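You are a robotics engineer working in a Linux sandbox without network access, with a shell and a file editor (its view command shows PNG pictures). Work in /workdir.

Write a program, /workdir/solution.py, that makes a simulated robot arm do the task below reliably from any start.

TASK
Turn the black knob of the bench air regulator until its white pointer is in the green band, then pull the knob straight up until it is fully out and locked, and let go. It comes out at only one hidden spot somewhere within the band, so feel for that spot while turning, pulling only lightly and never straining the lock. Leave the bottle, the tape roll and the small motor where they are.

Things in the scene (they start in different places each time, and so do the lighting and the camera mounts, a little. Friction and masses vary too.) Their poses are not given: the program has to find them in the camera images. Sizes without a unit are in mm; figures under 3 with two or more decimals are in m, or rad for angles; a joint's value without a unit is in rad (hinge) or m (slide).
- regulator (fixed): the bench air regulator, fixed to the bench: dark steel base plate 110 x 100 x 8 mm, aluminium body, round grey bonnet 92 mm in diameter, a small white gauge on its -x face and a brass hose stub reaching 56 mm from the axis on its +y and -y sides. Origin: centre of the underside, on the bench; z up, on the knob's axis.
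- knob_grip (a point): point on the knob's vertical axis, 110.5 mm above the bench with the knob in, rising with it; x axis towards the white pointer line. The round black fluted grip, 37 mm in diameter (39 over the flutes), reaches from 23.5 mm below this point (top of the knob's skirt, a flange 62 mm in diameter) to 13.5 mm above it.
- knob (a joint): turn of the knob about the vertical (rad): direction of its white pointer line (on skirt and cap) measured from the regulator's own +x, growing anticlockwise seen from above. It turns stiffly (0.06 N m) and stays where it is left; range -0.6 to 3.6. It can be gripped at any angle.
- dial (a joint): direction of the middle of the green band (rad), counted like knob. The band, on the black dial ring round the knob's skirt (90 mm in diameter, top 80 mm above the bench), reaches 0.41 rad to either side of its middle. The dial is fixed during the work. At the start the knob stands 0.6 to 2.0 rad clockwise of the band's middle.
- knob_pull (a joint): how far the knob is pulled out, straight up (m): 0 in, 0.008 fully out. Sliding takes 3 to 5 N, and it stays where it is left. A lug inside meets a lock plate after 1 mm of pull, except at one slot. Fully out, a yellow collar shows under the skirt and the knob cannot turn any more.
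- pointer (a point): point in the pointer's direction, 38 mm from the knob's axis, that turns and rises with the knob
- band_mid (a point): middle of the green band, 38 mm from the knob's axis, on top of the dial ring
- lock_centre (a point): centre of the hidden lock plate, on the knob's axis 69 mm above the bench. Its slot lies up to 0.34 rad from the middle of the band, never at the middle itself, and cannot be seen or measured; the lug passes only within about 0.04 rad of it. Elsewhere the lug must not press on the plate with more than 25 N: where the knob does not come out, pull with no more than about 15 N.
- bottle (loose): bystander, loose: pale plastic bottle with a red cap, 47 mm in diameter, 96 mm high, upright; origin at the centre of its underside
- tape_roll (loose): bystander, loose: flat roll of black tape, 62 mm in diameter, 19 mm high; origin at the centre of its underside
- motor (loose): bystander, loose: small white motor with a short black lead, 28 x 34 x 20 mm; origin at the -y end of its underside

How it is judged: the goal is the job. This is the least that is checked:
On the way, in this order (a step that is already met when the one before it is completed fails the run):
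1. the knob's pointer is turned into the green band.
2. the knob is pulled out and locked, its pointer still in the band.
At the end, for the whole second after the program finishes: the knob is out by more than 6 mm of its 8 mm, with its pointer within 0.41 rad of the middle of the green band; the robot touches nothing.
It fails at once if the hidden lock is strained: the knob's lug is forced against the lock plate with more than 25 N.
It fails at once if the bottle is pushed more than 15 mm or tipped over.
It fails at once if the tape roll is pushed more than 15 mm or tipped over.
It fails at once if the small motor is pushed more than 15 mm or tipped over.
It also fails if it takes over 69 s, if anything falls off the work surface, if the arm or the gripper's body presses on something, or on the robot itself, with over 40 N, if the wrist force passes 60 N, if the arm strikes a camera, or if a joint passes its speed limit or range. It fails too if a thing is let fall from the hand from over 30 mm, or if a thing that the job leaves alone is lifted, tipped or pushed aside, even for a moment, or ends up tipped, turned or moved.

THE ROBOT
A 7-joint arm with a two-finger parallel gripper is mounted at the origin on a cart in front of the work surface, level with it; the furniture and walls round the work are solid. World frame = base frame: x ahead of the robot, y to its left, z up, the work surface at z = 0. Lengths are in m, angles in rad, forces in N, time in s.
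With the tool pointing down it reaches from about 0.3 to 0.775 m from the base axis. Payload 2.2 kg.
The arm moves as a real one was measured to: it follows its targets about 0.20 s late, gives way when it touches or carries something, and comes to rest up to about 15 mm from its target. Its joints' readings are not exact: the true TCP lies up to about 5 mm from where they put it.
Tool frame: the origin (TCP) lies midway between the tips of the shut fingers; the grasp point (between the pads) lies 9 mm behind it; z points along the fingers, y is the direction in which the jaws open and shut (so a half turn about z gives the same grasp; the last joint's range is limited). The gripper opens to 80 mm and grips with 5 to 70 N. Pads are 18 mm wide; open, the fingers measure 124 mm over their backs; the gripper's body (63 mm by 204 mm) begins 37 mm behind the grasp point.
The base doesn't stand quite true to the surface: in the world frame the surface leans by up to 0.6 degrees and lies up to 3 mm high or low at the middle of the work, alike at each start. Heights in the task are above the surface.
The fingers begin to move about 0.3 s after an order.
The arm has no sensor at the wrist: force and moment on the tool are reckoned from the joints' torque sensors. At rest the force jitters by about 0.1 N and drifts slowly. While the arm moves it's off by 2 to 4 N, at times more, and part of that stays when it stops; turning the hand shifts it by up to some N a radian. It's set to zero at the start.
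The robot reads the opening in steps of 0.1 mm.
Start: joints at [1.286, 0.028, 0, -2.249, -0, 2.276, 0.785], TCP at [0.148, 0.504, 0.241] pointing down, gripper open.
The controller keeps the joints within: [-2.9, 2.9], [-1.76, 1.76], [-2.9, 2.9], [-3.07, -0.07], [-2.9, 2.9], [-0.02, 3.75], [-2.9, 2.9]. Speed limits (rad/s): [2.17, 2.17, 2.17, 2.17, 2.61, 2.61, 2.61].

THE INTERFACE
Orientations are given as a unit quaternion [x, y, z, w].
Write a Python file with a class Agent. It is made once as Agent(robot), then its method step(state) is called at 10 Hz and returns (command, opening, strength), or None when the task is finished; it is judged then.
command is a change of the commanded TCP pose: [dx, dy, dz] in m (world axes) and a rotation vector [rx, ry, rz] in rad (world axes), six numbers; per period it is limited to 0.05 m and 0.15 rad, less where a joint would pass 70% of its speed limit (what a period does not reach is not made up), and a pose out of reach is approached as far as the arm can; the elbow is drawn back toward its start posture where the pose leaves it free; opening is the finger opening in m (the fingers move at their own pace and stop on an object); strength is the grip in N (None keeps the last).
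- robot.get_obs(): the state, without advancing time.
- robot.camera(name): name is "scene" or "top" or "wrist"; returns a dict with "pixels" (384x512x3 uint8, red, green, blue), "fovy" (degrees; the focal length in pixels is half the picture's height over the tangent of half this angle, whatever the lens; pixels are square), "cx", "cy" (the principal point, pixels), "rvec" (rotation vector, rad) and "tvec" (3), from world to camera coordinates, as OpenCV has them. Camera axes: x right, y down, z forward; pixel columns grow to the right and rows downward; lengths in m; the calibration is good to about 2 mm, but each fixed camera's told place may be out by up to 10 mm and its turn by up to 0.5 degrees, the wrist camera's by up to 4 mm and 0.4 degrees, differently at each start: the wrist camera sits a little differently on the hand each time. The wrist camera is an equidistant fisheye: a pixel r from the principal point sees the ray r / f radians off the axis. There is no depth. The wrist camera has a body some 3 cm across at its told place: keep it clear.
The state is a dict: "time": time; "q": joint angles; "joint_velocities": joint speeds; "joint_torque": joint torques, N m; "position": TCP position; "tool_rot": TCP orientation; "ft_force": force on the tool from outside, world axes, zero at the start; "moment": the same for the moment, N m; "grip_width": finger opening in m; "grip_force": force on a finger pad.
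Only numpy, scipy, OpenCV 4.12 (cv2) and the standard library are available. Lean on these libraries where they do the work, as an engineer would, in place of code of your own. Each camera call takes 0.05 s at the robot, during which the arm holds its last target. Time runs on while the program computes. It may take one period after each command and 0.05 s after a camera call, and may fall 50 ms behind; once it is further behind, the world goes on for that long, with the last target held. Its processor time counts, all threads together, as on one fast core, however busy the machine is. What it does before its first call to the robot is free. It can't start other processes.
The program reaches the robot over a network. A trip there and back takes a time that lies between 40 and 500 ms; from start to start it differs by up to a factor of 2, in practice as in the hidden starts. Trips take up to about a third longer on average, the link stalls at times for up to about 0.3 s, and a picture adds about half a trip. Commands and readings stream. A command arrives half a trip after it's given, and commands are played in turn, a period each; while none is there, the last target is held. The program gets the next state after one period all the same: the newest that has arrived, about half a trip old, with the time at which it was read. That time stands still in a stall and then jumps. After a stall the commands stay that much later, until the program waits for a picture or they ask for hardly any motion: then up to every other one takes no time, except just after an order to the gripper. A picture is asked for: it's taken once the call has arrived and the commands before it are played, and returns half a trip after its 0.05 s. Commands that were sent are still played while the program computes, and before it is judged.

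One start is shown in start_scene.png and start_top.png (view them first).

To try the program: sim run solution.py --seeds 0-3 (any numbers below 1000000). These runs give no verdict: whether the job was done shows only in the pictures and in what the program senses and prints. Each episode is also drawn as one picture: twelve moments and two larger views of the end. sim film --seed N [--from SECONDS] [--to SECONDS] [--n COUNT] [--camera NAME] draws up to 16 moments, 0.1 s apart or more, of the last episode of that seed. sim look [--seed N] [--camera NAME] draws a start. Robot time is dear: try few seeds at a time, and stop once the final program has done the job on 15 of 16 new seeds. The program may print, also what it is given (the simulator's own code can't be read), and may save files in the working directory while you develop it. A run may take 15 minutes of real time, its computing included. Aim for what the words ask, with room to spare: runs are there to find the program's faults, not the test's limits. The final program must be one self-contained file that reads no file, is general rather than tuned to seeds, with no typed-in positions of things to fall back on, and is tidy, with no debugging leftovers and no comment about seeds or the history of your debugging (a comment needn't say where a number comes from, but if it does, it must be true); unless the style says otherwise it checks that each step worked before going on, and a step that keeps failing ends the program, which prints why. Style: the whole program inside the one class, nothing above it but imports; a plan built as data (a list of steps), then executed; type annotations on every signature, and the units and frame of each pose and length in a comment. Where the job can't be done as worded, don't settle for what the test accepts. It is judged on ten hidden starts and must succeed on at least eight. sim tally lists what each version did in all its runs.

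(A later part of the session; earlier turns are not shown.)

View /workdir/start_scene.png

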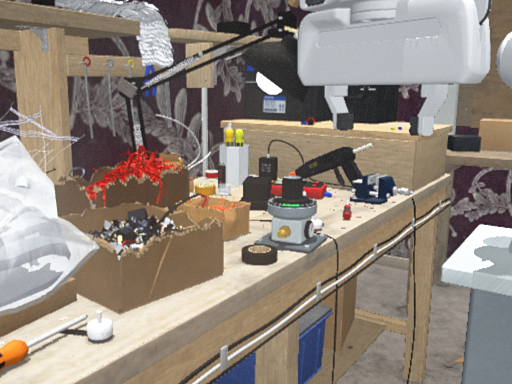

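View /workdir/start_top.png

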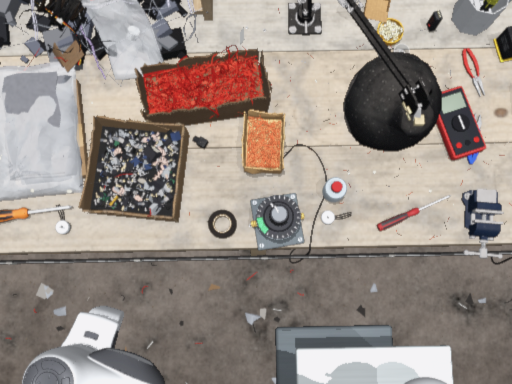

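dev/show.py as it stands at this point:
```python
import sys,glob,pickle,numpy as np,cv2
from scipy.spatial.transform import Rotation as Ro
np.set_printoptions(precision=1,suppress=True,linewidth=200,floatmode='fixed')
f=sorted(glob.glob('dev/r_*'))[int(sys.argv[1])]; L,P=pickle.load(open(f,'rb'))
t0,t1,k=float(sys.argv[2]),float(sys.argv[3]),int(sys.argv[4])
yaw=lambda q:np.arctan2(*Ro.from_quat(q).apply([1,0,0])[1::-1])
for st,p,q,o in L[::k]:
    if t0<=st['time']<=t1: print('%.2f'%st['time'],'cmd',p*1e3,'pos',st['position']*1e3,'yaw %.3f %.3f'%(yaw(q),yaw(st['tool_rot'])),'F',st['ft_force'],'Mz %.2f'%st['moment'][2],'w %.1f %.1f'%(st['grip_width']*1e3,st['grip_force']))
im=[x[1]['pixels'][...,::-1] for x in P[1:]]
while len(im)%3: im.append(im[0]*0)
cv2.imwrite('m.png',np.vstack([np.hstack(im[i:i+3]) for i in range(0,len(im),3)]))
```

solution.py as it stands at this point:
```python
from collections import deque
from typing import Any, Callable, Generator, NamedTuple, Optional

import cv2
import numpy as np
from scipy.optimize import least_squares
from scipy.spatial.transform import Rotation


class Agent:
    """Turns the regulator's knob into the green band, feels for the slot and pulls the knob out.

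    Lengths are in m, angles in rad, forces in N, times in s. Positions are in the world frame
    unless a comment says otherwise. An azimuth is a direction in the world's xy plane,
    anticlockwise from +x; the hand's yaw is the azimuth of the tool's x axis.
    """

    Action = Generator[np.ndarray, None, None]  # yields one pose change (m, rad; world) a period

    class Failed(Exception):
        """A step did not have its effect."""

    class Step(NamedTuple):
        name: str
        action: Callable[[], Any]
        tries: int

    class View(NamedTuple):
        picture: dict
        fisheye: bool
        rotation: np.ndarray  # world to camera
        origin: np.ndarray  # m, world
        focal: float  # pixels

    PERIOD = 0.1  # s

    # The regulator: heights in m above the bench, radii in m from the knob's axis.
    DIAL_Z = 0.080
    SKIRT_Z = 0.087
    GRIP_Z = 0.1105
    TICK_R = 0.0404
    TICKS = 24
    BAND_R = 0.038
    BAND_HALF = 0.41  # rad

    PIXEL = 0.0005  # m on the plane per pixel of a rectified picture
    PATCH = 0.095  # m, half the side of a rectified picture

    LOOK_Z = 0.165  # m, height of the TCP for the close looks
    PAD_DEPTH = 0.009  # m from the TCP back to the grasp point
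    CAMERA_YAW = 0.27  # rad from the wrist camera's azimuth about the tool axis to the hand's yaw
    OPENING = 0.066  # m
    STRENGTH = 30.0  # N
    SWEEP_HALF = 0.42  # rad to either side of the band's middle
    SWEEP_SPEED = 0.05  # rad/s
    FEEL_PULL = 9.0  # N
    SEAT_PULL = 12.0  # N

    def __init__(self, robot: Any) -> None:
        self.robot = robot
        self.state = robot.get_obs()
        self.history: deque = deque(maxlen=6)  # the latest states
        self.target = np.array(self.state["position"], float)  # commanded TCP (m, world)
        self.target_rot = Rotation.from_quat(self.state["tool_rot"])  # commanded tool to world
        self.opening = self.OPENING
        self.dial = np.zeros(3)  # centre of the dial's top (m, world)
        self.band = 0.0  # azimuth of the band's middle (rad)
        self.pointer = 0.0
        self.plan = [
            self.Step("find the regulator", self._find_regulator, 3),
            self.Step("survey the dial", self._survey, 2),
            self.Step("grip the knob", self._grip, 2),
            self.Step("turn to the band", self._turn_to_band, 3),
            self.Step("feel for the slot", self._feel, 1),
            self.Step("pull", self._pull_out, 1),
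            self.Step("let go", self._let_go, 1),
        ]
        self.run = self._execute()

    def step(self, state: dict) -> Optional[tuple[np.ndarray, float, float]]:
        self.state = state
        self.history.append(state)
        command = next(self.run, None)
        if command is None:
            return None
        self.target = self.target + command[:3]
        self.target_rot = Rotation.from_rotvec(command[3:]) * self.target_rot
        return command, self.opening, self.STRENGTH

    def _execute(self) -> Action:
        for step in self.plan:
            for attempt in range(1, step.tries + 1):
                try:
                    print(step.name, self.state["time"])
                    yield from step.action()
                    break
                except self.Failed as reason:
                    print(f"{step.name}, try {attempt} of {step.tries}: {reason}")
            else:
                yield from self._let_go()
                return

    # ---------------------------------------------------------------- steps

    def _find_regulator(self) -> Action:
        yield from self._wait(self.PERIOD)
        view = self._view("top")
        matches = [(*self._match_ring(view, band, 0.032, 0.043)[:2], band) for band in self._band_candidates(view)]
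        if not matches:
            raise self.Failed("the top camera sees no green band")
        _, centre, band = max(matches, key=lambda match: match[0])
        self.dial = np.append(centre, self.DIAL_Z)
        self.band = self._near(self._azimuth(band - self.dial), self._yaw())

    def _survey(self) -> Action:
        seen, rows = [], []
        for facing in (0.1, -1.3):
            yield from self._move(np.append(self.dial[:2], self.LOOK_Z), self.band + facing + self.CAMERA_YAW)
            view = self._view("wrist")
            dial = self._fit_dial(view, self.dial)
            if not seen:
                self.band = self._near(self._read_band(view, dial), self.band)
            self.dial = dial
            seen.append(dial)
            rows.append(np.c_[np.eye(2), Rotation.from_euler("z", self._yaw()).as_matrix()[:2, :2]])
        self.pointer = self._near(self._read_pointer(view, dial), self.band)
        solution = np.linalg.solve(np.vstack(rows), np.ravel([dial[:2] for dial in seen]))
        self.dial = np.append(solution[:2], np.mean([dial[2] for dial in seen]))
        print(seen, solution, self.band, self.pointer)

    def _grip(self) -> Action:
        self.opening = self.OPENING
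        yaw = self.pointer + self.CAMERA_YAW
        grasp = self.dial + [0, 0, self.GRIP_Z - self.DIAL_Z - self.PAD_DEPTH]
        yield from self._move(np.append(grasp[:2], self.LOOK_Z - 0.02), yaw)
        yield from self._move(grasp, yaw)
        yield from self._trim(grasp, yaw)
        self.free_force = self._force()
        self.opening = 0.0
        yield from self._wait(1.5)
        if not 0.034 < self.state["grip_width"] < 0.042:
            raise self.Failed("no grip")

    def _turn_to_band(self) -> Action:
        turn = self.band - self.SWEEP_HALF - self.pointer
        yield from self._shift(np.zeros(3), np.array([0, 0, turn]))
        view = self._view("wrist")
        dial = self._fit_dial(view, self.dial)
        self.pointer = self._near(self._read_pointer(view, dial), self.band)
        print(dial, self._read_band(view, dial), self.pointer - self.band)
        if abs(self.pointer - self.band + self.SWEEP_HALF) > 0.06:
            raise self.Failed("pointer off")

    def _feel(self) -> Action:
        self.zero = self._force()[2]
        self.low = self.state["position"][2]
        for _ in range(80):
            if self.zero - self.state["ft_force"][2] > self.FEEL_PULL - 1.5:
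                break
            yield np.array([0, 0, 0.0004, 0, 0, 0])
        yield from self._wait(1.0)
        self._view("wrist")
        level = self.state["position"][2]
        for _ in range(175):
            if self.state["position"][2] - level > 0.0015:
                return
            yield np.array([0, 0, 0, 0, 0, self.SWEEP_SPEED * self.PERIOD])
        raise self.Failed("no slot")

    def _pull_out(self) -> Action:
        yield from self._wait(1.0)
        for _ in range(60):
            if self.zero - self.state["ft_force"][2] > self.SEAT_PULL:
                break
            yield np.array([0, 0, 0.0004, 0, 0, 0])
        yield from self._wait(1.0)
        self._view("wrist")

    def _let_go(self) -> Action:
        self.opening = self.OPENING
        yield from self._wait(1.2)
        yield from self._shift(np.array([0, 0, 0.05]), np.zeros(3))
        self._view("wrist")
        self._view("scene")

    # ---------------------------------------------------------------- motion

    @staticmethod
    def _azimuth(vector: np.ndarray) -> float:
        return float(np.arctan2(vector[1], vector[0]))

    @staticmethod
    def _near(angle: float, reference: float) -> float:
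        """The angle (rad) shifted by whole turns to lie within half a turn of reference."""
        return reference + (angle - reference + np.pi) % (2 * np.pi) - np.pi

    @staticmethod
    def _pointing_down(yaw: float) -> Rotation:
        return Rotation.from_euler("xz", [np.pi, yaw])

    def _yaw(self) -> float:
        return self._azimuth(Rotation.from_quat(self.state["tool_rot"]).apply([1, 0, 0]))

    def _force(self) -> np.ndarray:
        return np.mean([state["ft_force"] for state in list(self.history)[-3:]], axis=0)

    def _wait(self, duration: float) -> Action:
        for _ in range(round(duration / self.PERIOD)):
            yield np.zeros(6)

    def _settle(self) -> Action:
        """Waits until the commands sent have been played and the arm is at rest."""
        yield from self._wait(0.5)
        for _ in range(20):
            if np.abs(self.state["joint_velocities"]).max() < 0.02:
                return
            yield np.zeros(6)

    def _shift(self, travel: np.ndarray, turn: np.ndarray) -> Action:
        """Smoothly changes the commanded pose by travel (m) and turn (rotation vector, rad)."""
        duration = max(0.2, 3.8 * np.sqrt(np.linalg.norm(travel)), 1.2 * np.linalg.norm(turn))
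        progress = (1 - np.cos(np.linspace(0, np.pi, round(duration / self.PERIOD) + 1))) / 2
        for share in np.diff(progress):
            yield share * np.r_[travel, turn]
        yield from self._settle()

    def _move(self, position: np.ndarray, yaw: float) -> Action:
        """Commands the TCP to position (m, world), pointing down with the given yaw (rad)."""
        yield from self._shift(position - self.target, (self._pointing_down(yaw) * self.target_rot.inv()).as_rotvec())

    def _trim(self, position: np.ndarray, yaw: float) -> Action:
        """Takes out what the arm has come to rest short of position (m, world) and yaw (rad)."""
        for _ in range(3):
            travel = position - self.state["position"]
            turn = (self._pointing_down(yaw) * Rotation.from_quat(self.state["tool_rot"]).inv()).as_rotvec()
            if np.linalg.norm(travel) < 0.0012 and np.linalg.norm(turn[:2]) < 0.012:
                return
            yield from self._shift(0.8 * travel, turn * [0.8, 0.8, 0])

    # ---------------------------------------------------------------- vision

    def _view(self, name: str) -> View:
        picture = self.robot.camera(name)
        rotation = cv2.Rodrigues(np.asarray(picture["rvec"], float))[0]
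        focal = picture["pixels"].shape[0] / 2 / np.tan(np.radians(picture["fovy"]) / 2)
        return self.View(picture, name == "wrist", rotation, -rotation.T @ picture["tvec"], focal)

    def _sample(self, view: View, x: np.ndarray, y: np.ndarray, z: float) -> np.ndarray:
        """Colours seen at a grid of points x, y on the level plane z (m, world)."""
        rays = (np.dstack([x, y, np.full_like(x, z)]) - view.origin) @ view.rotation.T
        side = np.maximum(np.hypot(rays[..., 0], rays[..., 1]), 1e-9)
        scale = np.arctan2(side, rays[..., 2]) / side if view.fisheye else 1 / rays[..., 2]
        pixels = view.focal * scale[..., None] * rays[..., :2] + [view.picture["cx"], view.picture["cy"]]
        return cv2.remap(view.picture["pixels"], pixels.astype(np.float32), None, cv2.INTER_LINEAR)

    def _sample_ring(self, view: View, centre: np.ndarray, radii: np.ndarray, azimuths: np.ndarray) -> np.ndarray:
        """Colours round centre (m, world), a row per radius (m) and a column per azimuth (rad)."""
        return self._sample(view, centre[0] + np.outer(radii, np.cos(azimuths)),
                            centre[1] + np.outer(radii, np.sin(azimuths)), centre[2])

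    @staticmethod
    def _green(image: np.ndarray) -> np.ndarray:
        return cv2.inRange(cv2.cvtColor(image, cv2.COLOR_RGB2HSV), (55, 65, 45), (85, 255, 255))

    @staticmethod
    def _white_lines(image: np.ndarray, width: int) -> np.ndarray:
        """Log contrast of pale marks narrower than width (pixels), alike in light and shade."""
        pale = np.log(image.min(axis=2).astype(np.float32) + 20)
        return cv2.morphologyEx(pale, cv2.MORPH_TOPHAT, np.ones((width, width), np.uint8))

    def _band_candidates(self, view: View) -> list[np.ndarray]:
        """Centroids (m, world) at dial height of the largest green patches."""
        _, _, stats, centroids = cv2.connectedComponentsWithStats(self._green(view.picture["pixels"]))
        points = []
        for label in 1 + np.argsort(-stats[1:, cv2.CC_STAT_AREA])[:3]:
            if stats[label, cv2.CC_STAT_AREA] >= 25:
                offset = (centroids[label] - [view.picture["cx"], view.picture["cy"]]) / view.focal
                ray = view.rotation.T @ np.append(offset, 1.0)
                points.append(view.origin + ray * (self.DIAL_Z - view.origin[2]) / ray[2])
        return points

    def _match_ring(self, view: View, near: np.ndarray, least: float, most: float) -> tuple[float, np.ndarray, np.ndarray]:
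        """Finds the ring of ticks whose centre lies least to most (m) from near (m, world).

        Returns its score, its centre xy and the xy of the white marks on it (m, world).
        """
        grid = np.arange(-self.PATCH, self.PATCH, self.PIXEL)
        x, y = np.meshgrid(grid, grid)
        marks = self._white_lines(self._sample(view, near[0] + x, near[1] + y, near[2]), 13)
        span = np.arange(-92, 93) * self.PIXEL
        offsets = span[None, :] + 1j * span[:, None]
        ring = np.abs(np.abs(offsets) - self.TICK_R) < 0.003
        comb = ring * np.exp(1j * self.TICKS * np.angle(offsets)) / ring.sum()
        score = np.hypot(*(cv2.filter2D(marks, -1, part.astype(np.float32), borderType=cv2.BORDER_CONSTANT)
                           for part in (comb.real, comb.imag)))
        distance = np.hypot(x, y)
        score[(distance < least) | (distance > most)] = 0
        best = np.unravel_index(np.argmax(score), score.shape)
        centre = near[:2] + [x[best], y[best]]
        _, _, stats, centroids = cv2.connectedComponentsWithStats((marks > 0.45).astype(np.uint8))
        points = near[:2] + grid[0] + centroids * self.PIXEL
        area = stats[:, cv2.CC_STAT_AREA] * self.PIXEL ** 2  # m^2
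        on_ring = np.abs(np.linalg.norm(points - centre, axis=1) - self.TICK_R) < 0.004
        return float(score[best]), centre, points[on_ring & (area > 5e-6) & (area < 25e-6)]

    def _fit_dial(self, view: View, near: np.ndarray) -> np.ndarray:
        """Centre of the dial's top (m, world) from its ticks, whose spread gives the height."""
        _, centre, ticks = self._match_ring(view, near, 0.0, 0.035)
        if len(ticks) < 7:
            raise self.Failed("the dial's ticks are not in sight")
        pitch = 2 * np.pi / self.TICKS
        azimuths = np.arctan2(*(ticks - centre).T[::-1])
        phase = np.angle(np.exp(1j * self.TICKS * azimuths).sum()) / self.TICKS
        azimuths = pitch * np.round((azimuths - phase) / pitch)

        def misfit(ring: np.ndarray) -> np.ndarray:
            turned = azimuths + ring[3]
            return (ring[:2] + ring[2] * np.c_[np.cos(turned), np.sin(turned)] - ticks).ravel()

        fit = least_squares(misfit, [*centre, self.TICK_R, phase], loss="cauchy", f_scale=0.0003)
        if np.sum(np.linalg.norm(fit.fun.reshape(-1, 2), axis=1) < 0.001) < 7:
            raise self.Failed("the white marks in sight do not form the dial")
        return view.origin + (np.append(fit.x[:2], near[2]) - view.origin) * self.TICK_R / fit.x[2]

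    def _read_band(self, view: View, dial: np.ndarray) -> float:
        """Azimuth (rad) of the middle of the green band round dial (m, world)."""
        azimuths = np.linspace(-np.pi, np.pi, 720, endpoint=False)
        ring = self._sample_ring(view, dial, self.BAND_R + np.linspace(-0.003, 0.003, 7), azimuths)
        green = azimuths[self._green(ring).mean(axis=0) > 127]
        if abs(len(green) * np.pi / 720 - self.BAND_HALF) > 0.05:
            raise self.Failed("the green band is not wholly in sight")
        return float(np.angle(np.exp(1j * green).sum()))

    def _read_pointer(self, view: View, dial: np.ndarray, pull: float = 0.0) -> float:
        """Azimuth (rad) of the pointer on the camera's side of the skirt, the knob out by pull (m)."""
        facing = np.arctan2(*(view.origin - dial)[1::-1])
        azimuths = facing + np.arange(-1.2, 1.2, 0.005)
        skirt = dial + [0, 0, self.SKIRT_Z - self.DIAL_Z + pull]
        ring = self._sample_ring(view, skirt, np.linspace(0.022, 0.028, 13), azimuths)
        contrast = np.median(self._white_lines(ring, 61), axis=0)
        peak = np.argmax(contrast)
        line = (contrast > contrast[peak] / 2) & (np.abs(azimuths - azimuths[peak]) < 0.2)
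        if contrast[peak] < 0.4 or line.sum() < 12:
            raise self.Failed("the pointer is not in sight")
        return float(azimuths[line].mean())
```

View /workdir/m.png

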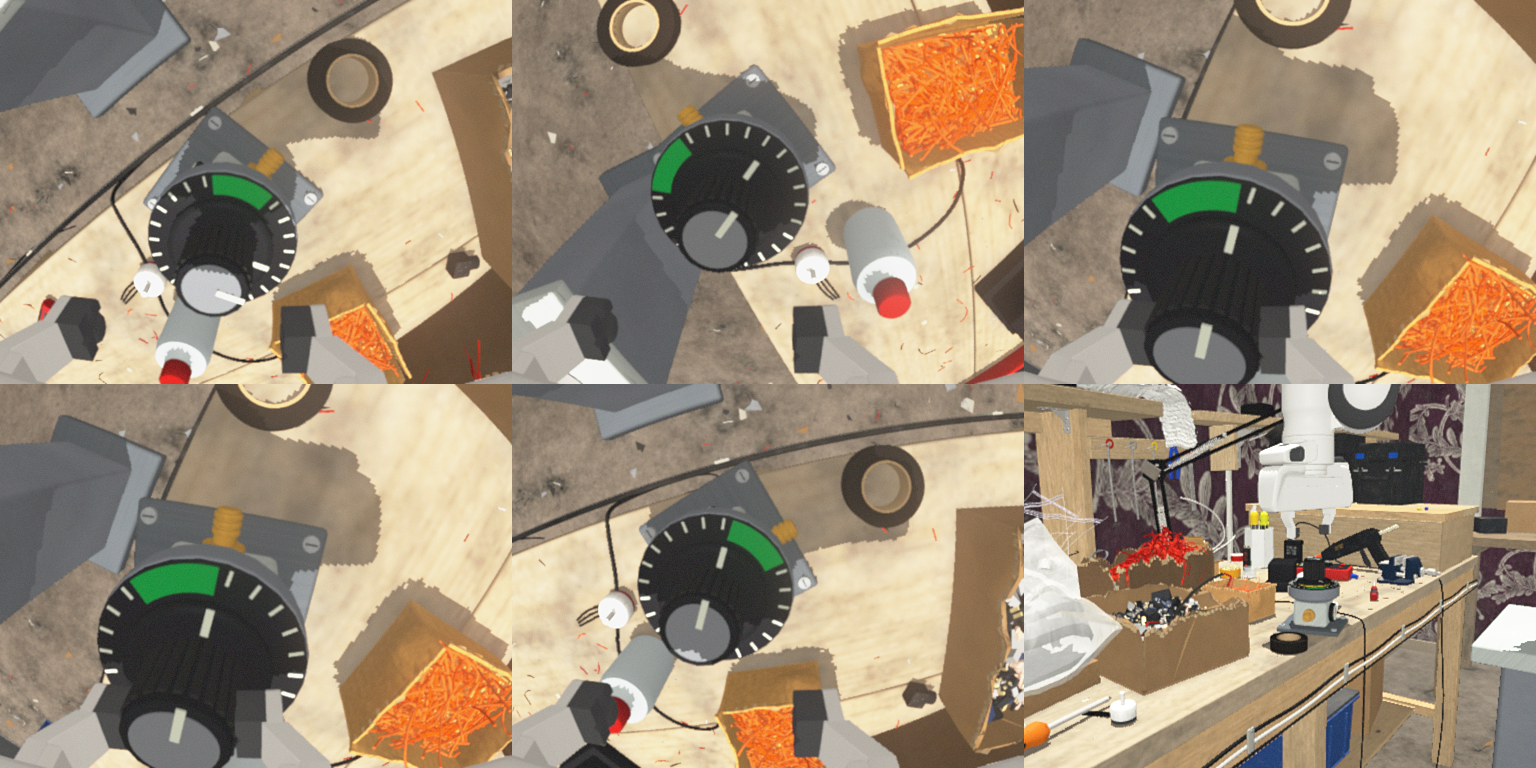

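```bash
cd /workdir; python3 - <<'E'
s=open('solution.py').read()
vision=s[s.index("    # ---------------------------------------------------------------- vision"):]
head='''from collections import Counter, deque
from typing import Any, Callable, Generator, NamedTuple, Optional

import cv2
import numpy as np
from scipy.optimize import least_squares
from scipy.spatial.transform import Rotation


class Agent:
    """Turns the regulator's knob into the green band, feels for the slot and pulls the knob out.

    Lengths are in m, angles in rad, forces in N, times in s. Positions are in the world frame
    unless a comment says otherwise. An azimuth is a direction in the world's xy plane,
    anticlockwise from +x; the hand's yaw is the azimuth of the tool's x axis.
    """

    Action = Generator[np.ndarray, None, None]  # yields one pose change (m, rad; world) a period

    class Failed(Exception):
        """A step did not have its effect."""

    class Step(NamedTuple):
        name: str
        action: Callable[[], Generator]
        tries: int
        back: int = 0  # how many steps the plan goes back to try again

    class View(NamedTuple):
        picture: dict
        fisheye: bool
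        rotation: np.ndarray  # world to camera
        origin: np.ndarray  # m, world
        focal: float  # pixels

    PERIOD = 0.1  # s

    # The regulator: heights in m above the bench, radii in m from the knob's axis.
    DIAL_Z = 0.080
    SKIRT_Z = 0.087
    GRIP_Z = 0.1105
    TICK_R = 0.0404
    BAND_R = 0.038
    TICKS = 24  # equally spaced round the dial
    BAND_HALF = 0.41  # rad
    SLOT_HALF = 0.04  # rad
    STROKE = 0.008  # m that the knob comes out

    PIXEL = 0.0005  # m on the plane per pixel of a rectified picture
    PATCH = 0.095  # m, half the side of a rectified picture

    LOOK_Z = 0.165  # m, world height of the TCP for the close looks and at the end
    PAD_DEPTH = 0.009  # m from the TCP back along the tool's z to the grasp point
    CAMERA_YAW = 0.27  # rad from the wrist camera's azimuth about the tool axis to the hand's yaw
    OPENING = 0.060  # m
    STRENGTH = 30.0  # N

    SWEEP_START = -0.35  # rad from the band's middle
    SWEEP_END = 0.38  # rad to either side of the band's middle
    SWEEP_SPEED = 0.05  # rad/s, slow enough to stop within the slot over a slow link
    PULL = 11.5  # N, well above the sliding force and well below the lock's limit
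    RELEASE_PULL = 4.0  # N left on at release, so that the knob is not pushed back in
    PULL_GAIN = 0.00014  # m a period per N of error
    PULL_STEP = 0.0008  # m a period, at most

    def __init__(self, robot: Any) -> None:
        self.robot = robot
        self.state = robot.get_obs()
        self.recent: deque = deque(maxlen=3)  # the latest states
        self.target = np.array(self.state["position"], float)  # commanded TCP (m, world)
        self.target_rot = Rotation.from_quat(self.state["tool_rot"])  # commanded, tool to world
        self.opening = self.OPENING  # m
        self.dial = np.zeros(3)  # centre of the dial's top (m, world)
        self.band = 0.0  # azimuth of the band's middle (rad)
        self.pointer = 0.0  # azimuth of the pointer when last seen (rad)
        self.free_force = 0.0  # vertical force read with nothing held (N, world)
        self.grip_height = 0.0  # TCP height with the knob gripped and in (m, world)
        self.plan = [
            self.Step("find the regulator", self._find_regulator, tries=3),
            self.Step("survey the dial", self._survey, tries=2),
            self.Step("reach round the knob", self._reach, tries=2),
            self.Step("grip the knob", self._grip, tries=2, back=1),
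            self.Step("turn the pointer into the band", self._turn_into_band, tries=4),
            self.Step("open to zero the force", self._open, tries=2),
            self.Step("grip the knob again", self._grip, tries=2, back=1),
            self.Step("feel for the slot", self._feel_for_slot, tries=2),
            self.Step("pull the knob out", self._pull_out, tries=3, back=1),
            self.Step("let go", self._let_go, tries=2),
            self.Step("check the knob", self._check_knob, tries=2),
        ]
        self.run = self._execute()

    def step(self, state: dict) -> Optional[tuple[np.ndarray, float, float]]:
        self.state = state
        self.recent.append(state)
        command = next(self.run, None)
        if command is None:
            return None
        self.target = self.target + command[:3]
        self.target_rot = Rotation.from_rotvec(command[3:]) * self.target_rot
        return command, self.opening, self.STRENGTH

    def _execute(self) -> Action:
        failures: Counter = Counter()
        index = 0
        while index < len(self.plan):
            step = self.plan[index]
            try:
                yield from step.action()
                index += 1
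            except self.Failed as reason:
                failures[index] += 1
                print(f"{step.name}, try {failures[index]} of {step.tries}: {reason}")
                if failures[index] == step.tries:
                    print(f"Giving up: could not {step.name}.")
                    self.opening = self.OPENING
                    yield from self._wait(1.0)
                    yield from self._rise()
                    return
                index -= step.back

    # ---------------------------------------------------------------- steps

    def _find_regulator(self) -> Action:
        """Places the dial and its band roughly, with the top camera."""
        yield from self._wait(self.PERIOD)
        view = self._view("top")
        matches = [(*self._match_ring(view, band, 0.032, 0.043)[:2], band) for band in self._band_candidates(view)]
        if not matches:
            raise self.Failed("the top camera sees no green band")
        _, centre, band = max(matches, key=lambda match: match[0])
        self.dial = np.append(centre, self.DIAL_Z)
        self.band = self._near(self._azimuth(band - self.dial), self._yaw())

    def _survey(self) -> Action:
        """Measures dial, band and pointer with the wrist camera.

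        The camera's mounting error turns with the hand and the dial does not, so two looks
        from different sides tell them apart.
        """
        over_band, beside_pointer = 0.1, -1.3  # rad from the band's middle to the camera
        seen, rows = [], []
        for side in (over_band, beside_pointer):
            yield from self._move(np.append(self.dial[:2], self.LOOK_Z), self.band + side + self.CAMERA_YAW)
            view = self._view("wrist")
            self.dial = self._fit_dial(view, self.dial)
            if side == over_band:
                self.band = self._near(self._read_band(view, self.dial), self.band)
            else:
                self.pointer = self._near(self._read_pointer(view, self.dial), self.band)
            seen.append(self.dial)
            rows.append(np.c_[np.eye(2), Rotation.from_euler("z", self._yaw()).as_matrix()[:2, :2]])
        looks = np.array(seen)
        axis, mounting_error = np.linalg.solve(np.vstack(rows), looks[:, :2].ravel()).reshape(2, 2)
        if np.linalg.norm(mounting_error) > 0.012:
            raise self.Failed("the two looks at the dial disagree")
        self.dial = np.append(axis, looks[:, 2].mean())

    def _reach(self) -> Action:
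        """Lowers the open fingers round the knob, with the wrist camera over the pointer."""
        self.opening = self.OPENING
        yaw = self.pointer + self.CAMERA_YAW
        grasp = self.dial + [0, 0, self.GRIP_Z - self.DIAL_Z - self.PAD_DEPTH]  # TCP (m, world)
        yield from self._move(grasp + [0, 0, 0.045], yaw)
        yield from self._trim(grasp + [0, 0, 0.045], yaw, 0.003)
        yield from self._shift(np.array([0, 0, grasp[2] - self.state["position"][2]]), np.zeros(3))
        yield from self._trim(grasp, yaw, 0.0013)
        miss = np.linalg.norm(grasp - self.state["position"])
        if miss > 0.004:
            raise self.Failed(f"the hand stopped {miss * 1000:.0f} mm from the grasp")

    def _grip(self) -> Action:
        self.opening = 0.0
        yield from self._wait_for(lambda: self.state["grip_force"] > 0.8 * self.STRENGTH, 2.5)
        yield from self._wait(0.2)
        if not 0.034 < self.state["grip_width"] < 0.042:
            raise self.Failed(f"the fingers closed to {self.state['grip_width'] * 1000:.0f} mm, not on the knob")
        self.grip_height = self.state["position"][2]

    def _turn_into_band(self) -> Action:
        """Turns the pointer to just inside the band's near edge."""
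        yield from self._shift(np.zeros(3), np.array([0, 0, self.band + self.SWEEP_START - self.pointer]))
        offset = self._look_at_pointer()
        if not -self.BAND_HALF < offset < self.SWEEP_START + 0.02:
            raise self.Failed(f"the pointer is {offset:.2f} rad from the band's middle")

    def _open(self) -> Action:
        """Opens the fingers and zeroes the force, whose reading shifts as the hand turns."""
        self.opening = self.OPENING
        yield from self._wait_for(lambda: self.state["grip_width"] > self.OPENING - 0.002, 2.5)
        if self.state["grip_width"] < self.OPENING - 0.005:
            raise self.Failed("the fingers did not open")
        yield from self._wait(0.2)
        self.free_force = self._vertical_force()

    def _feel_for_slot(self) -> Action:
        """Turns slowly across the band under a light pull until the knob starts to rise."""
        offset = self._look_at_pointer()
        direction = -np.sign(offset)
        start_yaw = self._yaw()
        yield from self._pull_with(self.PULL, lambda: self._risen() > 0.003)
        heights: deque = deque([self._risen()], maxlen=15)  # m
        torques: deque = deque(maxlen=15)  # N m, against the turn
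        for _ in range(round(1.0 / self.SWEEP_SPEED / self.PERIOD)):
            heights.append(self._risen())
            torques.append(-direction * self.state["moment"][2])
            rising = heights[-1] > 0.003 or heights[-1] - min(heights) > 0.0006
            at_slot_wall = len(torques) == torques.maxlen and torques[-1] - torques[-9] > 0.25
            if rising or at_slot_wall:
                to_slot_middle = -self.SLOT_HALF if at_slot_wall else self.SLOT_HALF / 2
                yield from self._stop_turning_at(self._yaw() + direction * to_slot_middle)
                return
            if direction * (offset + self._near(self._yaw() - start_yaw, 0.0)) > self.SWEEP_END:
                break
            lift = self._lift_towards(self.PULL) if abs(self._pull() - self.PULL) > 1.0 else 0.0
            yield np.array([0, 0, lift, 0, 0, direction * self.SWEEP_SPEED * self.PERIOD])
        raise self.Failed("the knob did not come out anywhere in the band")

    def _pull_out(self) -> Action:
        """Draws the knob up until the pull builds up against its stop."""
        yield from self._wait(0.5)
        yield from self._pull_with(self.PULL, lambda: False)
        if self._risen() < self.STROKE - 0.001:
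            raise self.Failed(f"the knob stopped after {self._risen() * 1000:.1f} mm")

    def _let_go(self) -> Action:
        yield from self._pull_with(self.RELEASE_PULL, lambda: self._pull() < self.RELEASE_PULL + 1.5)
        yield from self._open()
        yield from self._rise()

    def _check_knob(self) -> Action:
        yield from self._wait(self.PERIOD)
        self._view("scene")
        offset = self._look_at_pointer()
        print(f"Done: {offset:+.2f}")

    # ---------------------------------------------------------------- senses

    @staticmethod
    def _azimuth(vector: np.ndarray) -> float:
        return float(np.arctan2(vector[1], vector[0]))

    @staticmethod
    def _near(angle: float, reference: float) -> float:
        """The angle (rad) shifted by whole turns to lie within half a turn of reference."""
        return reference + (angle - reference + np.pi) % (2 * np.pi) - np.pi

    def _yaw(self) -> float:
        return self._azimuth(Rotation.from_quat(self.state["tool_rot"]).apply([1, 0, 0]))

    def _vertical_force(self) -> float:
        return float(np.mean([state["ft_force"][2] for state in self.recent]))

    def _pull(self) -> float:
        """Upward force (N) of the hand on the knob."""
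        return self.free_force - self._vertical_force()

    def _risen(self) -> float:
        """How far (m, up) the hand has risen since it gripped the knob."""
        return float(self.state["position"][2] - self.grip_height)

    def _look_at_pointer(self) -> float:
        """Measures the pointer and returns its angle (rad) from the band's middle."""
        view = self._view("wrist")
        self.pointer = self._near(self._read_pointer(view, self._fit_dial(view, self.dial)), self.band)
        return self.pointer - self.band

    # ---------------------------------------------------------------- motion

    @staticmethod
    def _pointing_down(yaw: float) -> Rotation:
        return Rotation.from_euler("xz", [np.pi, yaw])

    def _wait(self, duration: float) -> Action:
        yield from self._wait_for(lambda: False, duration)

    def _wait_for(self, condition: Callable[[], bool], timeout: float) -> Action:
        for _ in range(round(timeout / self.PERIOD)):
            if condition():
                return
            yield np.zeros(6)

    def _shift(self, travel: np.ndarray, turn: np.ndarray) -> Action:
        """Smoothly changes the commanded pose by travel (m) and turn (rotation vector, rad), world axes."""
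        duration = max(0.2, 3.8 * np.sqrt(np.linalg.norm(travel)), 1.2 * np.linalg.norm(turn))
        progress = (1 - np.cos(np.linspace(0, np.pi, round(duration / self.PERIOD) + 1))) / 2
        for share in np.diff(progress):
            yield share * np.r_[travel, turn]
        yield from self._wait(0.6)
        yield from self._wait_for(lambda: np.abs(self.state["joint_velocities"]).max() < 0.02, 2.0)

    def _move(self, position: np.ndarray, yaw: float) -> Action:
        """Commands the TCP to position (m, world), pointing down with the given yaw (rad)."""
        yield from self._shift(position - self.target, (self._pointing_down(yaw) * self.target_rot.inv()).as_rotvec())

    def _trim(self, position: np.ndarray, yaw: float, tolerance: float) -> Action:
        """Corrects the resting TCP to within tolerance (m) of position (m, world), and its tilt."""
        for _ in range(2):
            travel = position - self.state["position"]
            turn = (self._pointing_down(yaw) * Rotation.from_quat(self.state["tool_rot"]).inv()).as_rotvec()
            if np.linalg.norm(travel) < tolerance and np.linalg.norm(turn[:2]) < 0.015:
                return
            yield from self._shift(travel, turn * [0.8, 0.8, 0])

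    def _rise(self) -> Action:
        """Lifts the hand straight up, clear of the knob."""
        yield from self._shift(np.array([0, 0, max(0.0, self.LOOK_Z - self.target[2])]), np.zeros(3))

    def _stop_turning_at(self, yaw: float) -> Action:
        """Puts the commanded yaw (rad) close to the present one, taking back any turn still under way."""
        turn = self._near(yaw - self._azimuth(self.target_rot.apply([1, 0, 0])), 0.0)
        for _ in range(2):
            yield np.array([0, 0, 0, 0, 0, turn / 2])

    def _lift_towards(self, pull: float) -> float:
        """This period's rise (m) of the commanded TCP; the arm's give turns it into pull (N)."""
        return float(np.clip(self.PULL_GAIN * (pull - self._pull()), -self.PULL_STEP, self.PULL_STEP))

    def _pull_with(self, pull: float, enough: Callable[[], bool]) -> Action:
        """Brings the pull on the knob to the given force (N), unless enough() holds first."""
        for _ in range(round(9.0 / self.PERIOD)):
            if enough() or abs(self._pull() - pull) < 1.0:
                return
            if self._risen() > self.STROKE + 0.006:
                raise self.Failed("the fingers are slipping off the knob")
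            yield np.array([0, 0, self._lift_towards(pull), 0, 0, 0])
        raise self.Failed(f"the pull is {self._pull():.1f} N and does not reach {pull:.1f} N")

'''
open('solution.py','w').write(head+vision)
E
cat > dev/wrap.txt <<'E'

import pickle, time
Base=Agent
class Agent(Base):
    def __init__(s,r):
        s.L=[]; s.P=[]; super().__init__(r)
        def w(st):
            def a():
                yield from st.action()
                print('  ok %-32s t=%.1f ptr=%.3f pull=%.1f ris=%.1f w=%.1f'%(st.name,s.state['time'],s.pointer-s.band,s._pull(),s._risen()*1e3,s.state['grip_width']*1e3), (s.dial*1e3).round(1) if 'surv' in st.name or 'find' in st.name else '')
            return st._replace(action=a)
        s.plan=[w(x) for x in s.plan]
    def _view(s,n):
        v=super()._view(n); s.P.append((n,v.picture,s.state,s.dial.copy())); return v
    def step(s,st):
        o=super().step(st)
        s.L.append((st,s.target.copy(),s.target_rot.as_quat(),s.opening))
        if o is None or st['time']>67: pickle.dump((s.L,s.P),open('/workdir/dev/r_%d.pkl'%time.time(),'wb'))
        return o
E
cat solution.py dev/wrap.txt > dev/logged.py; sim run dev/logged.py --seeds 1-1; python3 dev/show.py -1 16 70 2
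```

View /workdir/m.png

```text
seed 1: ran (31.66 s)
  peaks (forces smoothed over 0.04 s; joint_speed as a share of its limit): {'wrist_N': 12.74, 'joint_speed': 0.51}
  printed:
      ok find the regulator               t=0.1 ptr=-2.189 pull=-0.1 ris=241.0 w=80.5 [405.1 226.2  80. ]
      ok survey the dial                  t=8.8 ptr=-1.612 pull=-0.7 ris=165.1 w=60.0 [417.  213.9  79.7]
      ok reach round the knob             t=12.4 ptr=-1.612 pull=-1.5 ris=100.2 w=60.0 
      ok grip the knob                    t=13.3 ptr=-1.612 pull=-5.6 ris=0.0 w=36.5 
      ok turn the pointer into the band   t=15.4 ptr=-0.407 pull=-2.3 ris=0.0 w=36.5 
      ok open to zero the force           t=16.5 ptr=-0.407 pull=0.0 ris=0.7 w=60.0 
      ok grip the knob again              t=17.4 ptr=-0.407 pull=-1.8 ris=0.0 w=36.5 
      ok feel for the slot                t=24.6 ptr=-0.405 pull=10.8 ris=8.5 w=36.5 
      ok pull the knob out                t=25.1 ptr=-0.405 pull=12.4 ris=8.3 w=36.5 
      ok let go                           t=29.8 ptr=-0.405 pull=0.5 ris=57.9 w=60.0 
    Done: -0.24
      ok check the knob                   t=29.9 ptr=-0.238 pull=0.4 ris=57.9 w=60.0 
seed 1 drawn, picture: /workdir/pics/film_5_1.png
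1 run
16.18 cmd [420.8 218.1 100.8] pos [416.3 216.7 100.7] yaw 2.123 2.106 F [2.1 3.6 0.1] Mz -0.23 w 52.3 0.0
16.38 cmd [420.8 218.1 100.8] pos [417.0 216.6 101.0] yaw 2.123 2.107 F [ 1.8  3.7 -0.1] Mz -0.22 w 59.9 0.0
16.58 cmd [420.8 218.1 100.8] pos [417.1 216.3 100.9] yaw 2.123 2.108 F [ 1.7  3.9 -0.1] Mz -0.21 w 60.0 0.0
16.78 cmd [420.8 218.1 100.8] pos [417.1 216.2 100.9] yaw 2.123 2.109 F [1.5 3.9 0.0] Mz -0.21 w 60.0 0.0
16.98 cmd [420.8 218.1 100.8] pos [417.1 216.1 100.9] yaw 2.123 2.110 F [1.5 4.0 0.1] Mz -0.20 w 54.5 0.0
17.18 cmd [420.8 218.1 100.8] pos [415.7 215.0 100.8] yaw 2.123 2.110 F [-0.1  4.4  0.8] Mz -0.29 w 36.5 30.0
17.38 cmd [420.8 218.1 101.6] pos [415.7 215.1 100.8] yaw 2.123 2.111 F [0.3 4.1 2.4] Mz -0.32 w 36.5 30.0
17.79 cmd [420.8 218.1 103.2] pos [415.7 215.1 100.8] yaw 2.123 2.111 F [-0.0  4.0  3.5] Mz -0.33 w 36.5 30.0
17.99 cmd [420.8 218.1 104.8] pos [415.7 215.1 100.8] yaw 2.123 2.111 F [-0.5  3.8  3.6] Mz -0.34 w 36.5 30.0
18.19 cmd [420.8 218.1 106.4] pos [415.7 215.1 100.8] yaw 2.123 2.111 F [-1.0  3.5  4.1] Mz -0.34 w 36.5 30.0
18.39 cmd [420.8 218.1 108.0] pos [415.7 215.1 100.8] yaw 2.123 2.112 F [-1.1  3.4  3.5] Mz -0.34 w 36.5 30.0
18.59 cmd [420.8 218.1 109.6] pos [415.7 215.1 100.8] yaw 2.123 2.112 F [-1.1  3.6  2.6] Mz -0.34 w 36.5 30.0
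18.79 cmd [420.8 218.1 111.2] pos [415.7 215.1 100.9] yaw 2.123 2.112 F [-0.9  3.6  1.6] Mz -0.36 w 36.5 30.0
18.99 cmd [420.8 218.1 112.8] pos [415.8 215.1 100.9] yaw 2.123 2.112 F [-0.6  3.7  0.7] Mz -0.36 w 36.5 30.0
19.19 cmd [420.8 218.1 114.4] pos [415.8 215.1 100.9] yaw 2.123 2.113 F [-0.4  3.9 -0.4] Mz -0.34 w 36.5 30.0
19.39 cmd [420.8 218.1 116.0] pos [415.8 215.1 100.9] yaw 2.123 2.113 F [ 0.2  4.1 -2.0] Mz -0.36 w 36.5 30.0
19.59 cmd [420.8 218.1 117.6] pos [415.8 215.1 101.0] yaw 2.123 2.114 F [ 0.7  4.3 -3.7] Mz -0.36 w 36.5 30.0
19.79 cmd [420.8 218.1 119.2] pos [415.8 215.1 101.1] yaw 2.123 2.114 F [ 0.4  4.2 -4.0] Mz -0.35 w 36.5 30.0
19.99 cmd [420.8 218.1 120.8] pos [415.8 215.1 101.5] yaw 2.123 2.114 F [ 0.2  3.9 -4.3] Mz -0.34 w 36.5 30.0
20.19 cmd [420.8 218.1 122.4] pos [415.8 215.2 102.3] yaw 2.123 2.114 F [ 0.6  4.7 -6.6] Mz -0.33 w 36.5 30.0
20.39 cmd [420.8 218.1 123.8] pos [415.8 215.2 102.3] yaw 2.123 2.115 F [ 1.2  4.7 -7.8] Mz -0.35 w 36.5 30.0
20.59 cmd [420.8 218.1 124.7] pos [415.8 215.2 102.4] yaw 2.123 2.115 F [ 1.4  4.7 -9.0] Mz -0.37 w 36.5 30.0
20.79 cmd [420.8 218.1 125.4] pos [415.9 215.2 102.5] yaw 2.123 2.115 F [ 1.6  4.9 -9.7] Mz -0.36 w 36.5 30.0
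20.99 cmd [420.8 218.1 125.8] pos [415.9 215.3 102.6] yaw 2.123 2.115 F [  1.8   4.8 -10.6] Mz -0.38 w 36.5 30.0
21.19 cmd [420.8 218.1 126.0] pos [415.9 215.3 102.6] yaw 2.128 2.115 F [  1.9   4.9 -10.9] Mz -0.39 w 36.5 30.0
21.39 cmd [420.8 218.1 126.0] pos [415.9 215.3 102.6] yaw 2.138 2.115 F [  1.9   4.9 -11.2] Mz -0.39 w 36.5 30.0
21.59 cmd [420.8 218.1 126.0] pos [415.9 215.3 102.6] yaw 2.148 2.119 F [  2.0   4.8 -10.8] Mz -0.43 w 36.5 30.0
21.79 cmd [420.8 218.1 126.0] pos [415.9 215.3 102.7] yaw 2.158 2.127 F [  2.0   5.1 -10.7] Mz -0.45 w 36.5 30.0
21.99 cmd [420.8 218.1 126.0] pos [415.9 215.3 102.7] yaw 2.168 2.137 F [  1.6   4.9 -10.7] Mz -0.43 w 36.5 30.0
22.19 cmd [420.8 218.1 126.0] pos [415.8 215.3 102.7] yaw 2.178 2.147 F [  1.7   5.1 -10.7] Mz -0.44 w 36.5 30.0
22.39 cmd [420.8 218.1 126.1] pos [415.8 215.3 102.7] yaw 2.188 2.157 F [  1.8   5.0 -10.4] Mz -0.44 w 36.5 30.0
22.59 cmd [420.8 218.1 126.5] pos [415.8 215.3 102.7] yaw 2.198 2.167 F [  1.7   5.3 -10.2] Mz -0.45 w 36.5 30.0
22.79 cmd [420.8 218.1 126.8] pos [415.8 215.2 102.7] yaw 2.208 2.177 F [  1.9   5.4 -10.5] Mz -0.49 w 36.5 30.0
22.99 cmd [420.8 218.1 127.2] pos [415.8 215.3 102.8] yaw 2.218 2.186 F [  1.9   5.6 -10.5] Mz -0.50 w 36.5 30.0
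23.19 cmd [420.8 218.1 127.5] pos [415.8 215.3 102.8] yaw 2.228 2.196 F [  1.8   6.0 -10.5] Mz -0.51 w 36.5 30.0
23.39 cmd [420.8 218.1 127.7] pos [415.8 215.3 102.8] yaw 2.238 2.206 F [  2.0   5.9 -10.7] Mz -0.52 w 36.5 30.0
23.59 cmd [420.8 218.1 127.7] pos [415.8 215.3 102.9] yaw 2.248 2.216 F [  2.0   6.3 -10.8] Mz -0.54 w 36.5 30.0
23.79 cmd [420.8 218.1 127.7] pos [415.8 215.3 102.9] yaw 2.258 2.226 F [  2.1   6.1 -10.6] Mz -0.55 w 36.5 30.0
23.99 cmd [420.8 218.1 127.9] pos [415.8 215.3 103.0] yaw 2.268 2.236 F [  2.0   6.3 -10.6] Mz -0.60 w 36.5 30.0
24.19 cmd [420.8 218.1 128.0] pos [415.8 215.2 103.1] yaw 2.278 2.246 F [  1.9   6.0 -10.2] Mz -0.54 w 36.5 30.0
24.39 cmd [420.8 218.1 128.2] pos [415.9 215.0 103.9] yaw 2.281 2.258 F [-0.8  7.1 -6.4] Mz -0.37 w 36.5 30.0
24.59 cmd [420.8 218.1 128.2] pos [415.9 215.1 109.3] yaw 2.278 2.270 F [  2.8   6.8 -20.4] Mz -0.50 w 36.5 30.1
24.79 cmd [420.8 218.1 128.2] pos [415.8 215.0 109.1] yaw 2.278 2.272 F [  3.6   7.3 -12.7] Mz -0.50 w 36.5 30.1
24.99 cmd [420.8 218.1 128.2] pos [415.8 215.0 109.1] yaw 2.278 2.273 F [  3.5   7.4 -12.6] Mz -0.50 w 36.5 30.1
25.19 cmd [420.8 218.1 126.6] pos [415.8 215.0 109.1] yaw 2.278 2.273 F [  3.7   7.2 -12.5] Mz -0.50 w 36.5 30.1
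25.39 cmd [420.8 218.1 125.0] pos [415.8 215.0 109.1] yaw 2.278 2.273 F [  3.4   7.3 -12.3] Mz -0.51 w 36.5 30.1
25.59 cmd [420.8 218.1 123.4] pos [415.8 215.0 109.1] yaw 2.278 2.273 F [  3.5   7.4 -12.3] Mz -0.50 w 36.5 30.1
25.79 cmd [420.8 218.1 121.8] pos [415.8 215.0 109.1] yaw 2.278 2.273 F [  3.6   7.3 -11.8] Mz -0.50 w 36.5 30.1
25.99 cmd [420.8 218.1 120.2] pos [415.8 215.0 109.1] yaw 2.278 2.273 F [  3.4   7.2 -10.7] Mz -0.50 w 36.5 30.1
26.19 cmd [420.8 218.1 118.6] pos [415.8 215.0 109.1] yaw 2.278 2.273 F [ 3.2  7.2 -9.9] Mz -0.51 w 36.5 30.1
26.39 cmd [420.8 218.1 117.1] pos [415.8 215.0 109.0] yaw 2.278 2.273 F [ 3.2  7.1 -8.8] Mz -0.50 w 36.5 30.1
26.59 cmd [420.8 218.1 115.8] pos [415.8 215.0 109.0] yaw 2.278 2.273 F [ 3.0  7.1 -7.8] Mz -0.51 w 36.5 30.1
26.79 cmd [420.8 218.1 114.8] pos [415.8 215.0 109.0] yaw 2.278 2.273 F [ 3.0  7.0 -7.0] Mz -0.50 w 36.5 30.1
26.99 cmd [420.8 218.1 114.1] pos [415.8 215.0 109.0] yaw 2.278 2.273 F [ 3.0  7.0 -6.4] Mz -0.50 w 36.5 30.1
27.19 cmd [420.8 218.1 113.5] pos [415.8 215.0 109.0] yaw 2.278 2.273 F [ 2.6  6.8 -5.6] Mz -0.51 w 36.5 30.1
27.39 cmd [420.8 218.1 113.2] pos [415.8 215.0 108.9] yaw 2.278 2.273 F [ 2.4  6.6 -5.3] Mz -0.50 w 36.5 30.1
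27.59 cmd [420.8 218.1 113.2] pos [415.8 215.0 108.9] yaw 2.278 2.273 F [ 2.2  6.5 -4.9] Mz -0.50 w 36.5 30.1
27.79 cmd [420.8 218.1 113.2] pos [415.8 215.0 108.9] yaw 2.278 2.273 F [ 2.3  6.6 -4.8] Mz -0.49 w 36.5 30.1
27.99 cmd [420.8 218.1 113.2] pos [417.6 214.8 109.9] yaw 2.278 2.272 F [ 2.5  6.6 -1.2] Mz -0.39 w 51.5 0.0
28.19 cmd [420.8 218.1 113.2] pos [418.3 214.8 110.3] yaw 2.278 2.272 F [ 2.4  6.3 -1.1] Mz -0.38 w 59.9 0.0
28.39 cmd [420.8 218.1 119.3] pos [418.3 214.8 110.3] yaw 2.278 2.272 F [ 2.5  6.1 -1.1] Mz -0.39 w 60.0 0.0
28.59 cmd [420.8 218.1 134.6] pos [418.4 214.8 110.4] yaw 2.278 2.272 F [ 2.4  6.1 -1.1] Mz -0.39 w 60.0 0.0
28.79 cmd [420.8 218.1 152.1] pos [420.7 216.0 112.8] yaw 2.278 2.272 F [ 2.5  5.5 -1.8] Mz -0.37 w 60.0 0.0
28.99 cmd [420.8 218.1 163.4] pos [423.6 217.1 123.9] yaw 2.278 2.272 F [ 3.4  6.4 -2.5] Mz -0.47 w 60.0 0.0
29.19 cmd [420.8 218.1 165.0] pos [424.8 217.5 141.8] yaw 2.278 2.272 F [ 3.9  6.6 -2.2] Mz -0.52 w 60.0 0.0
29.39 cmd [420.8 218.1 165.0] pos [424.6 217.4 155.3] yaw 2.278 2.272 F [ 2.8  6.2 -1.5] Mz -0.41 w 60.0 0.0
29.59 cmd [420.8 218.1 165.0] pos [424.5 217.4 158.8] yaw 2.278 2.272 F [ 3.3  6.2 -1.5] Mz -0.45 w 60.0 0.0
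29.79 cmd [420.8 218.1 165.0] pos [424.4 217.3 158.7] yaw 2.278 2.272 F [ 3.2  6.3 -1.5] Mz -0.45 w 60.0 0.0
```

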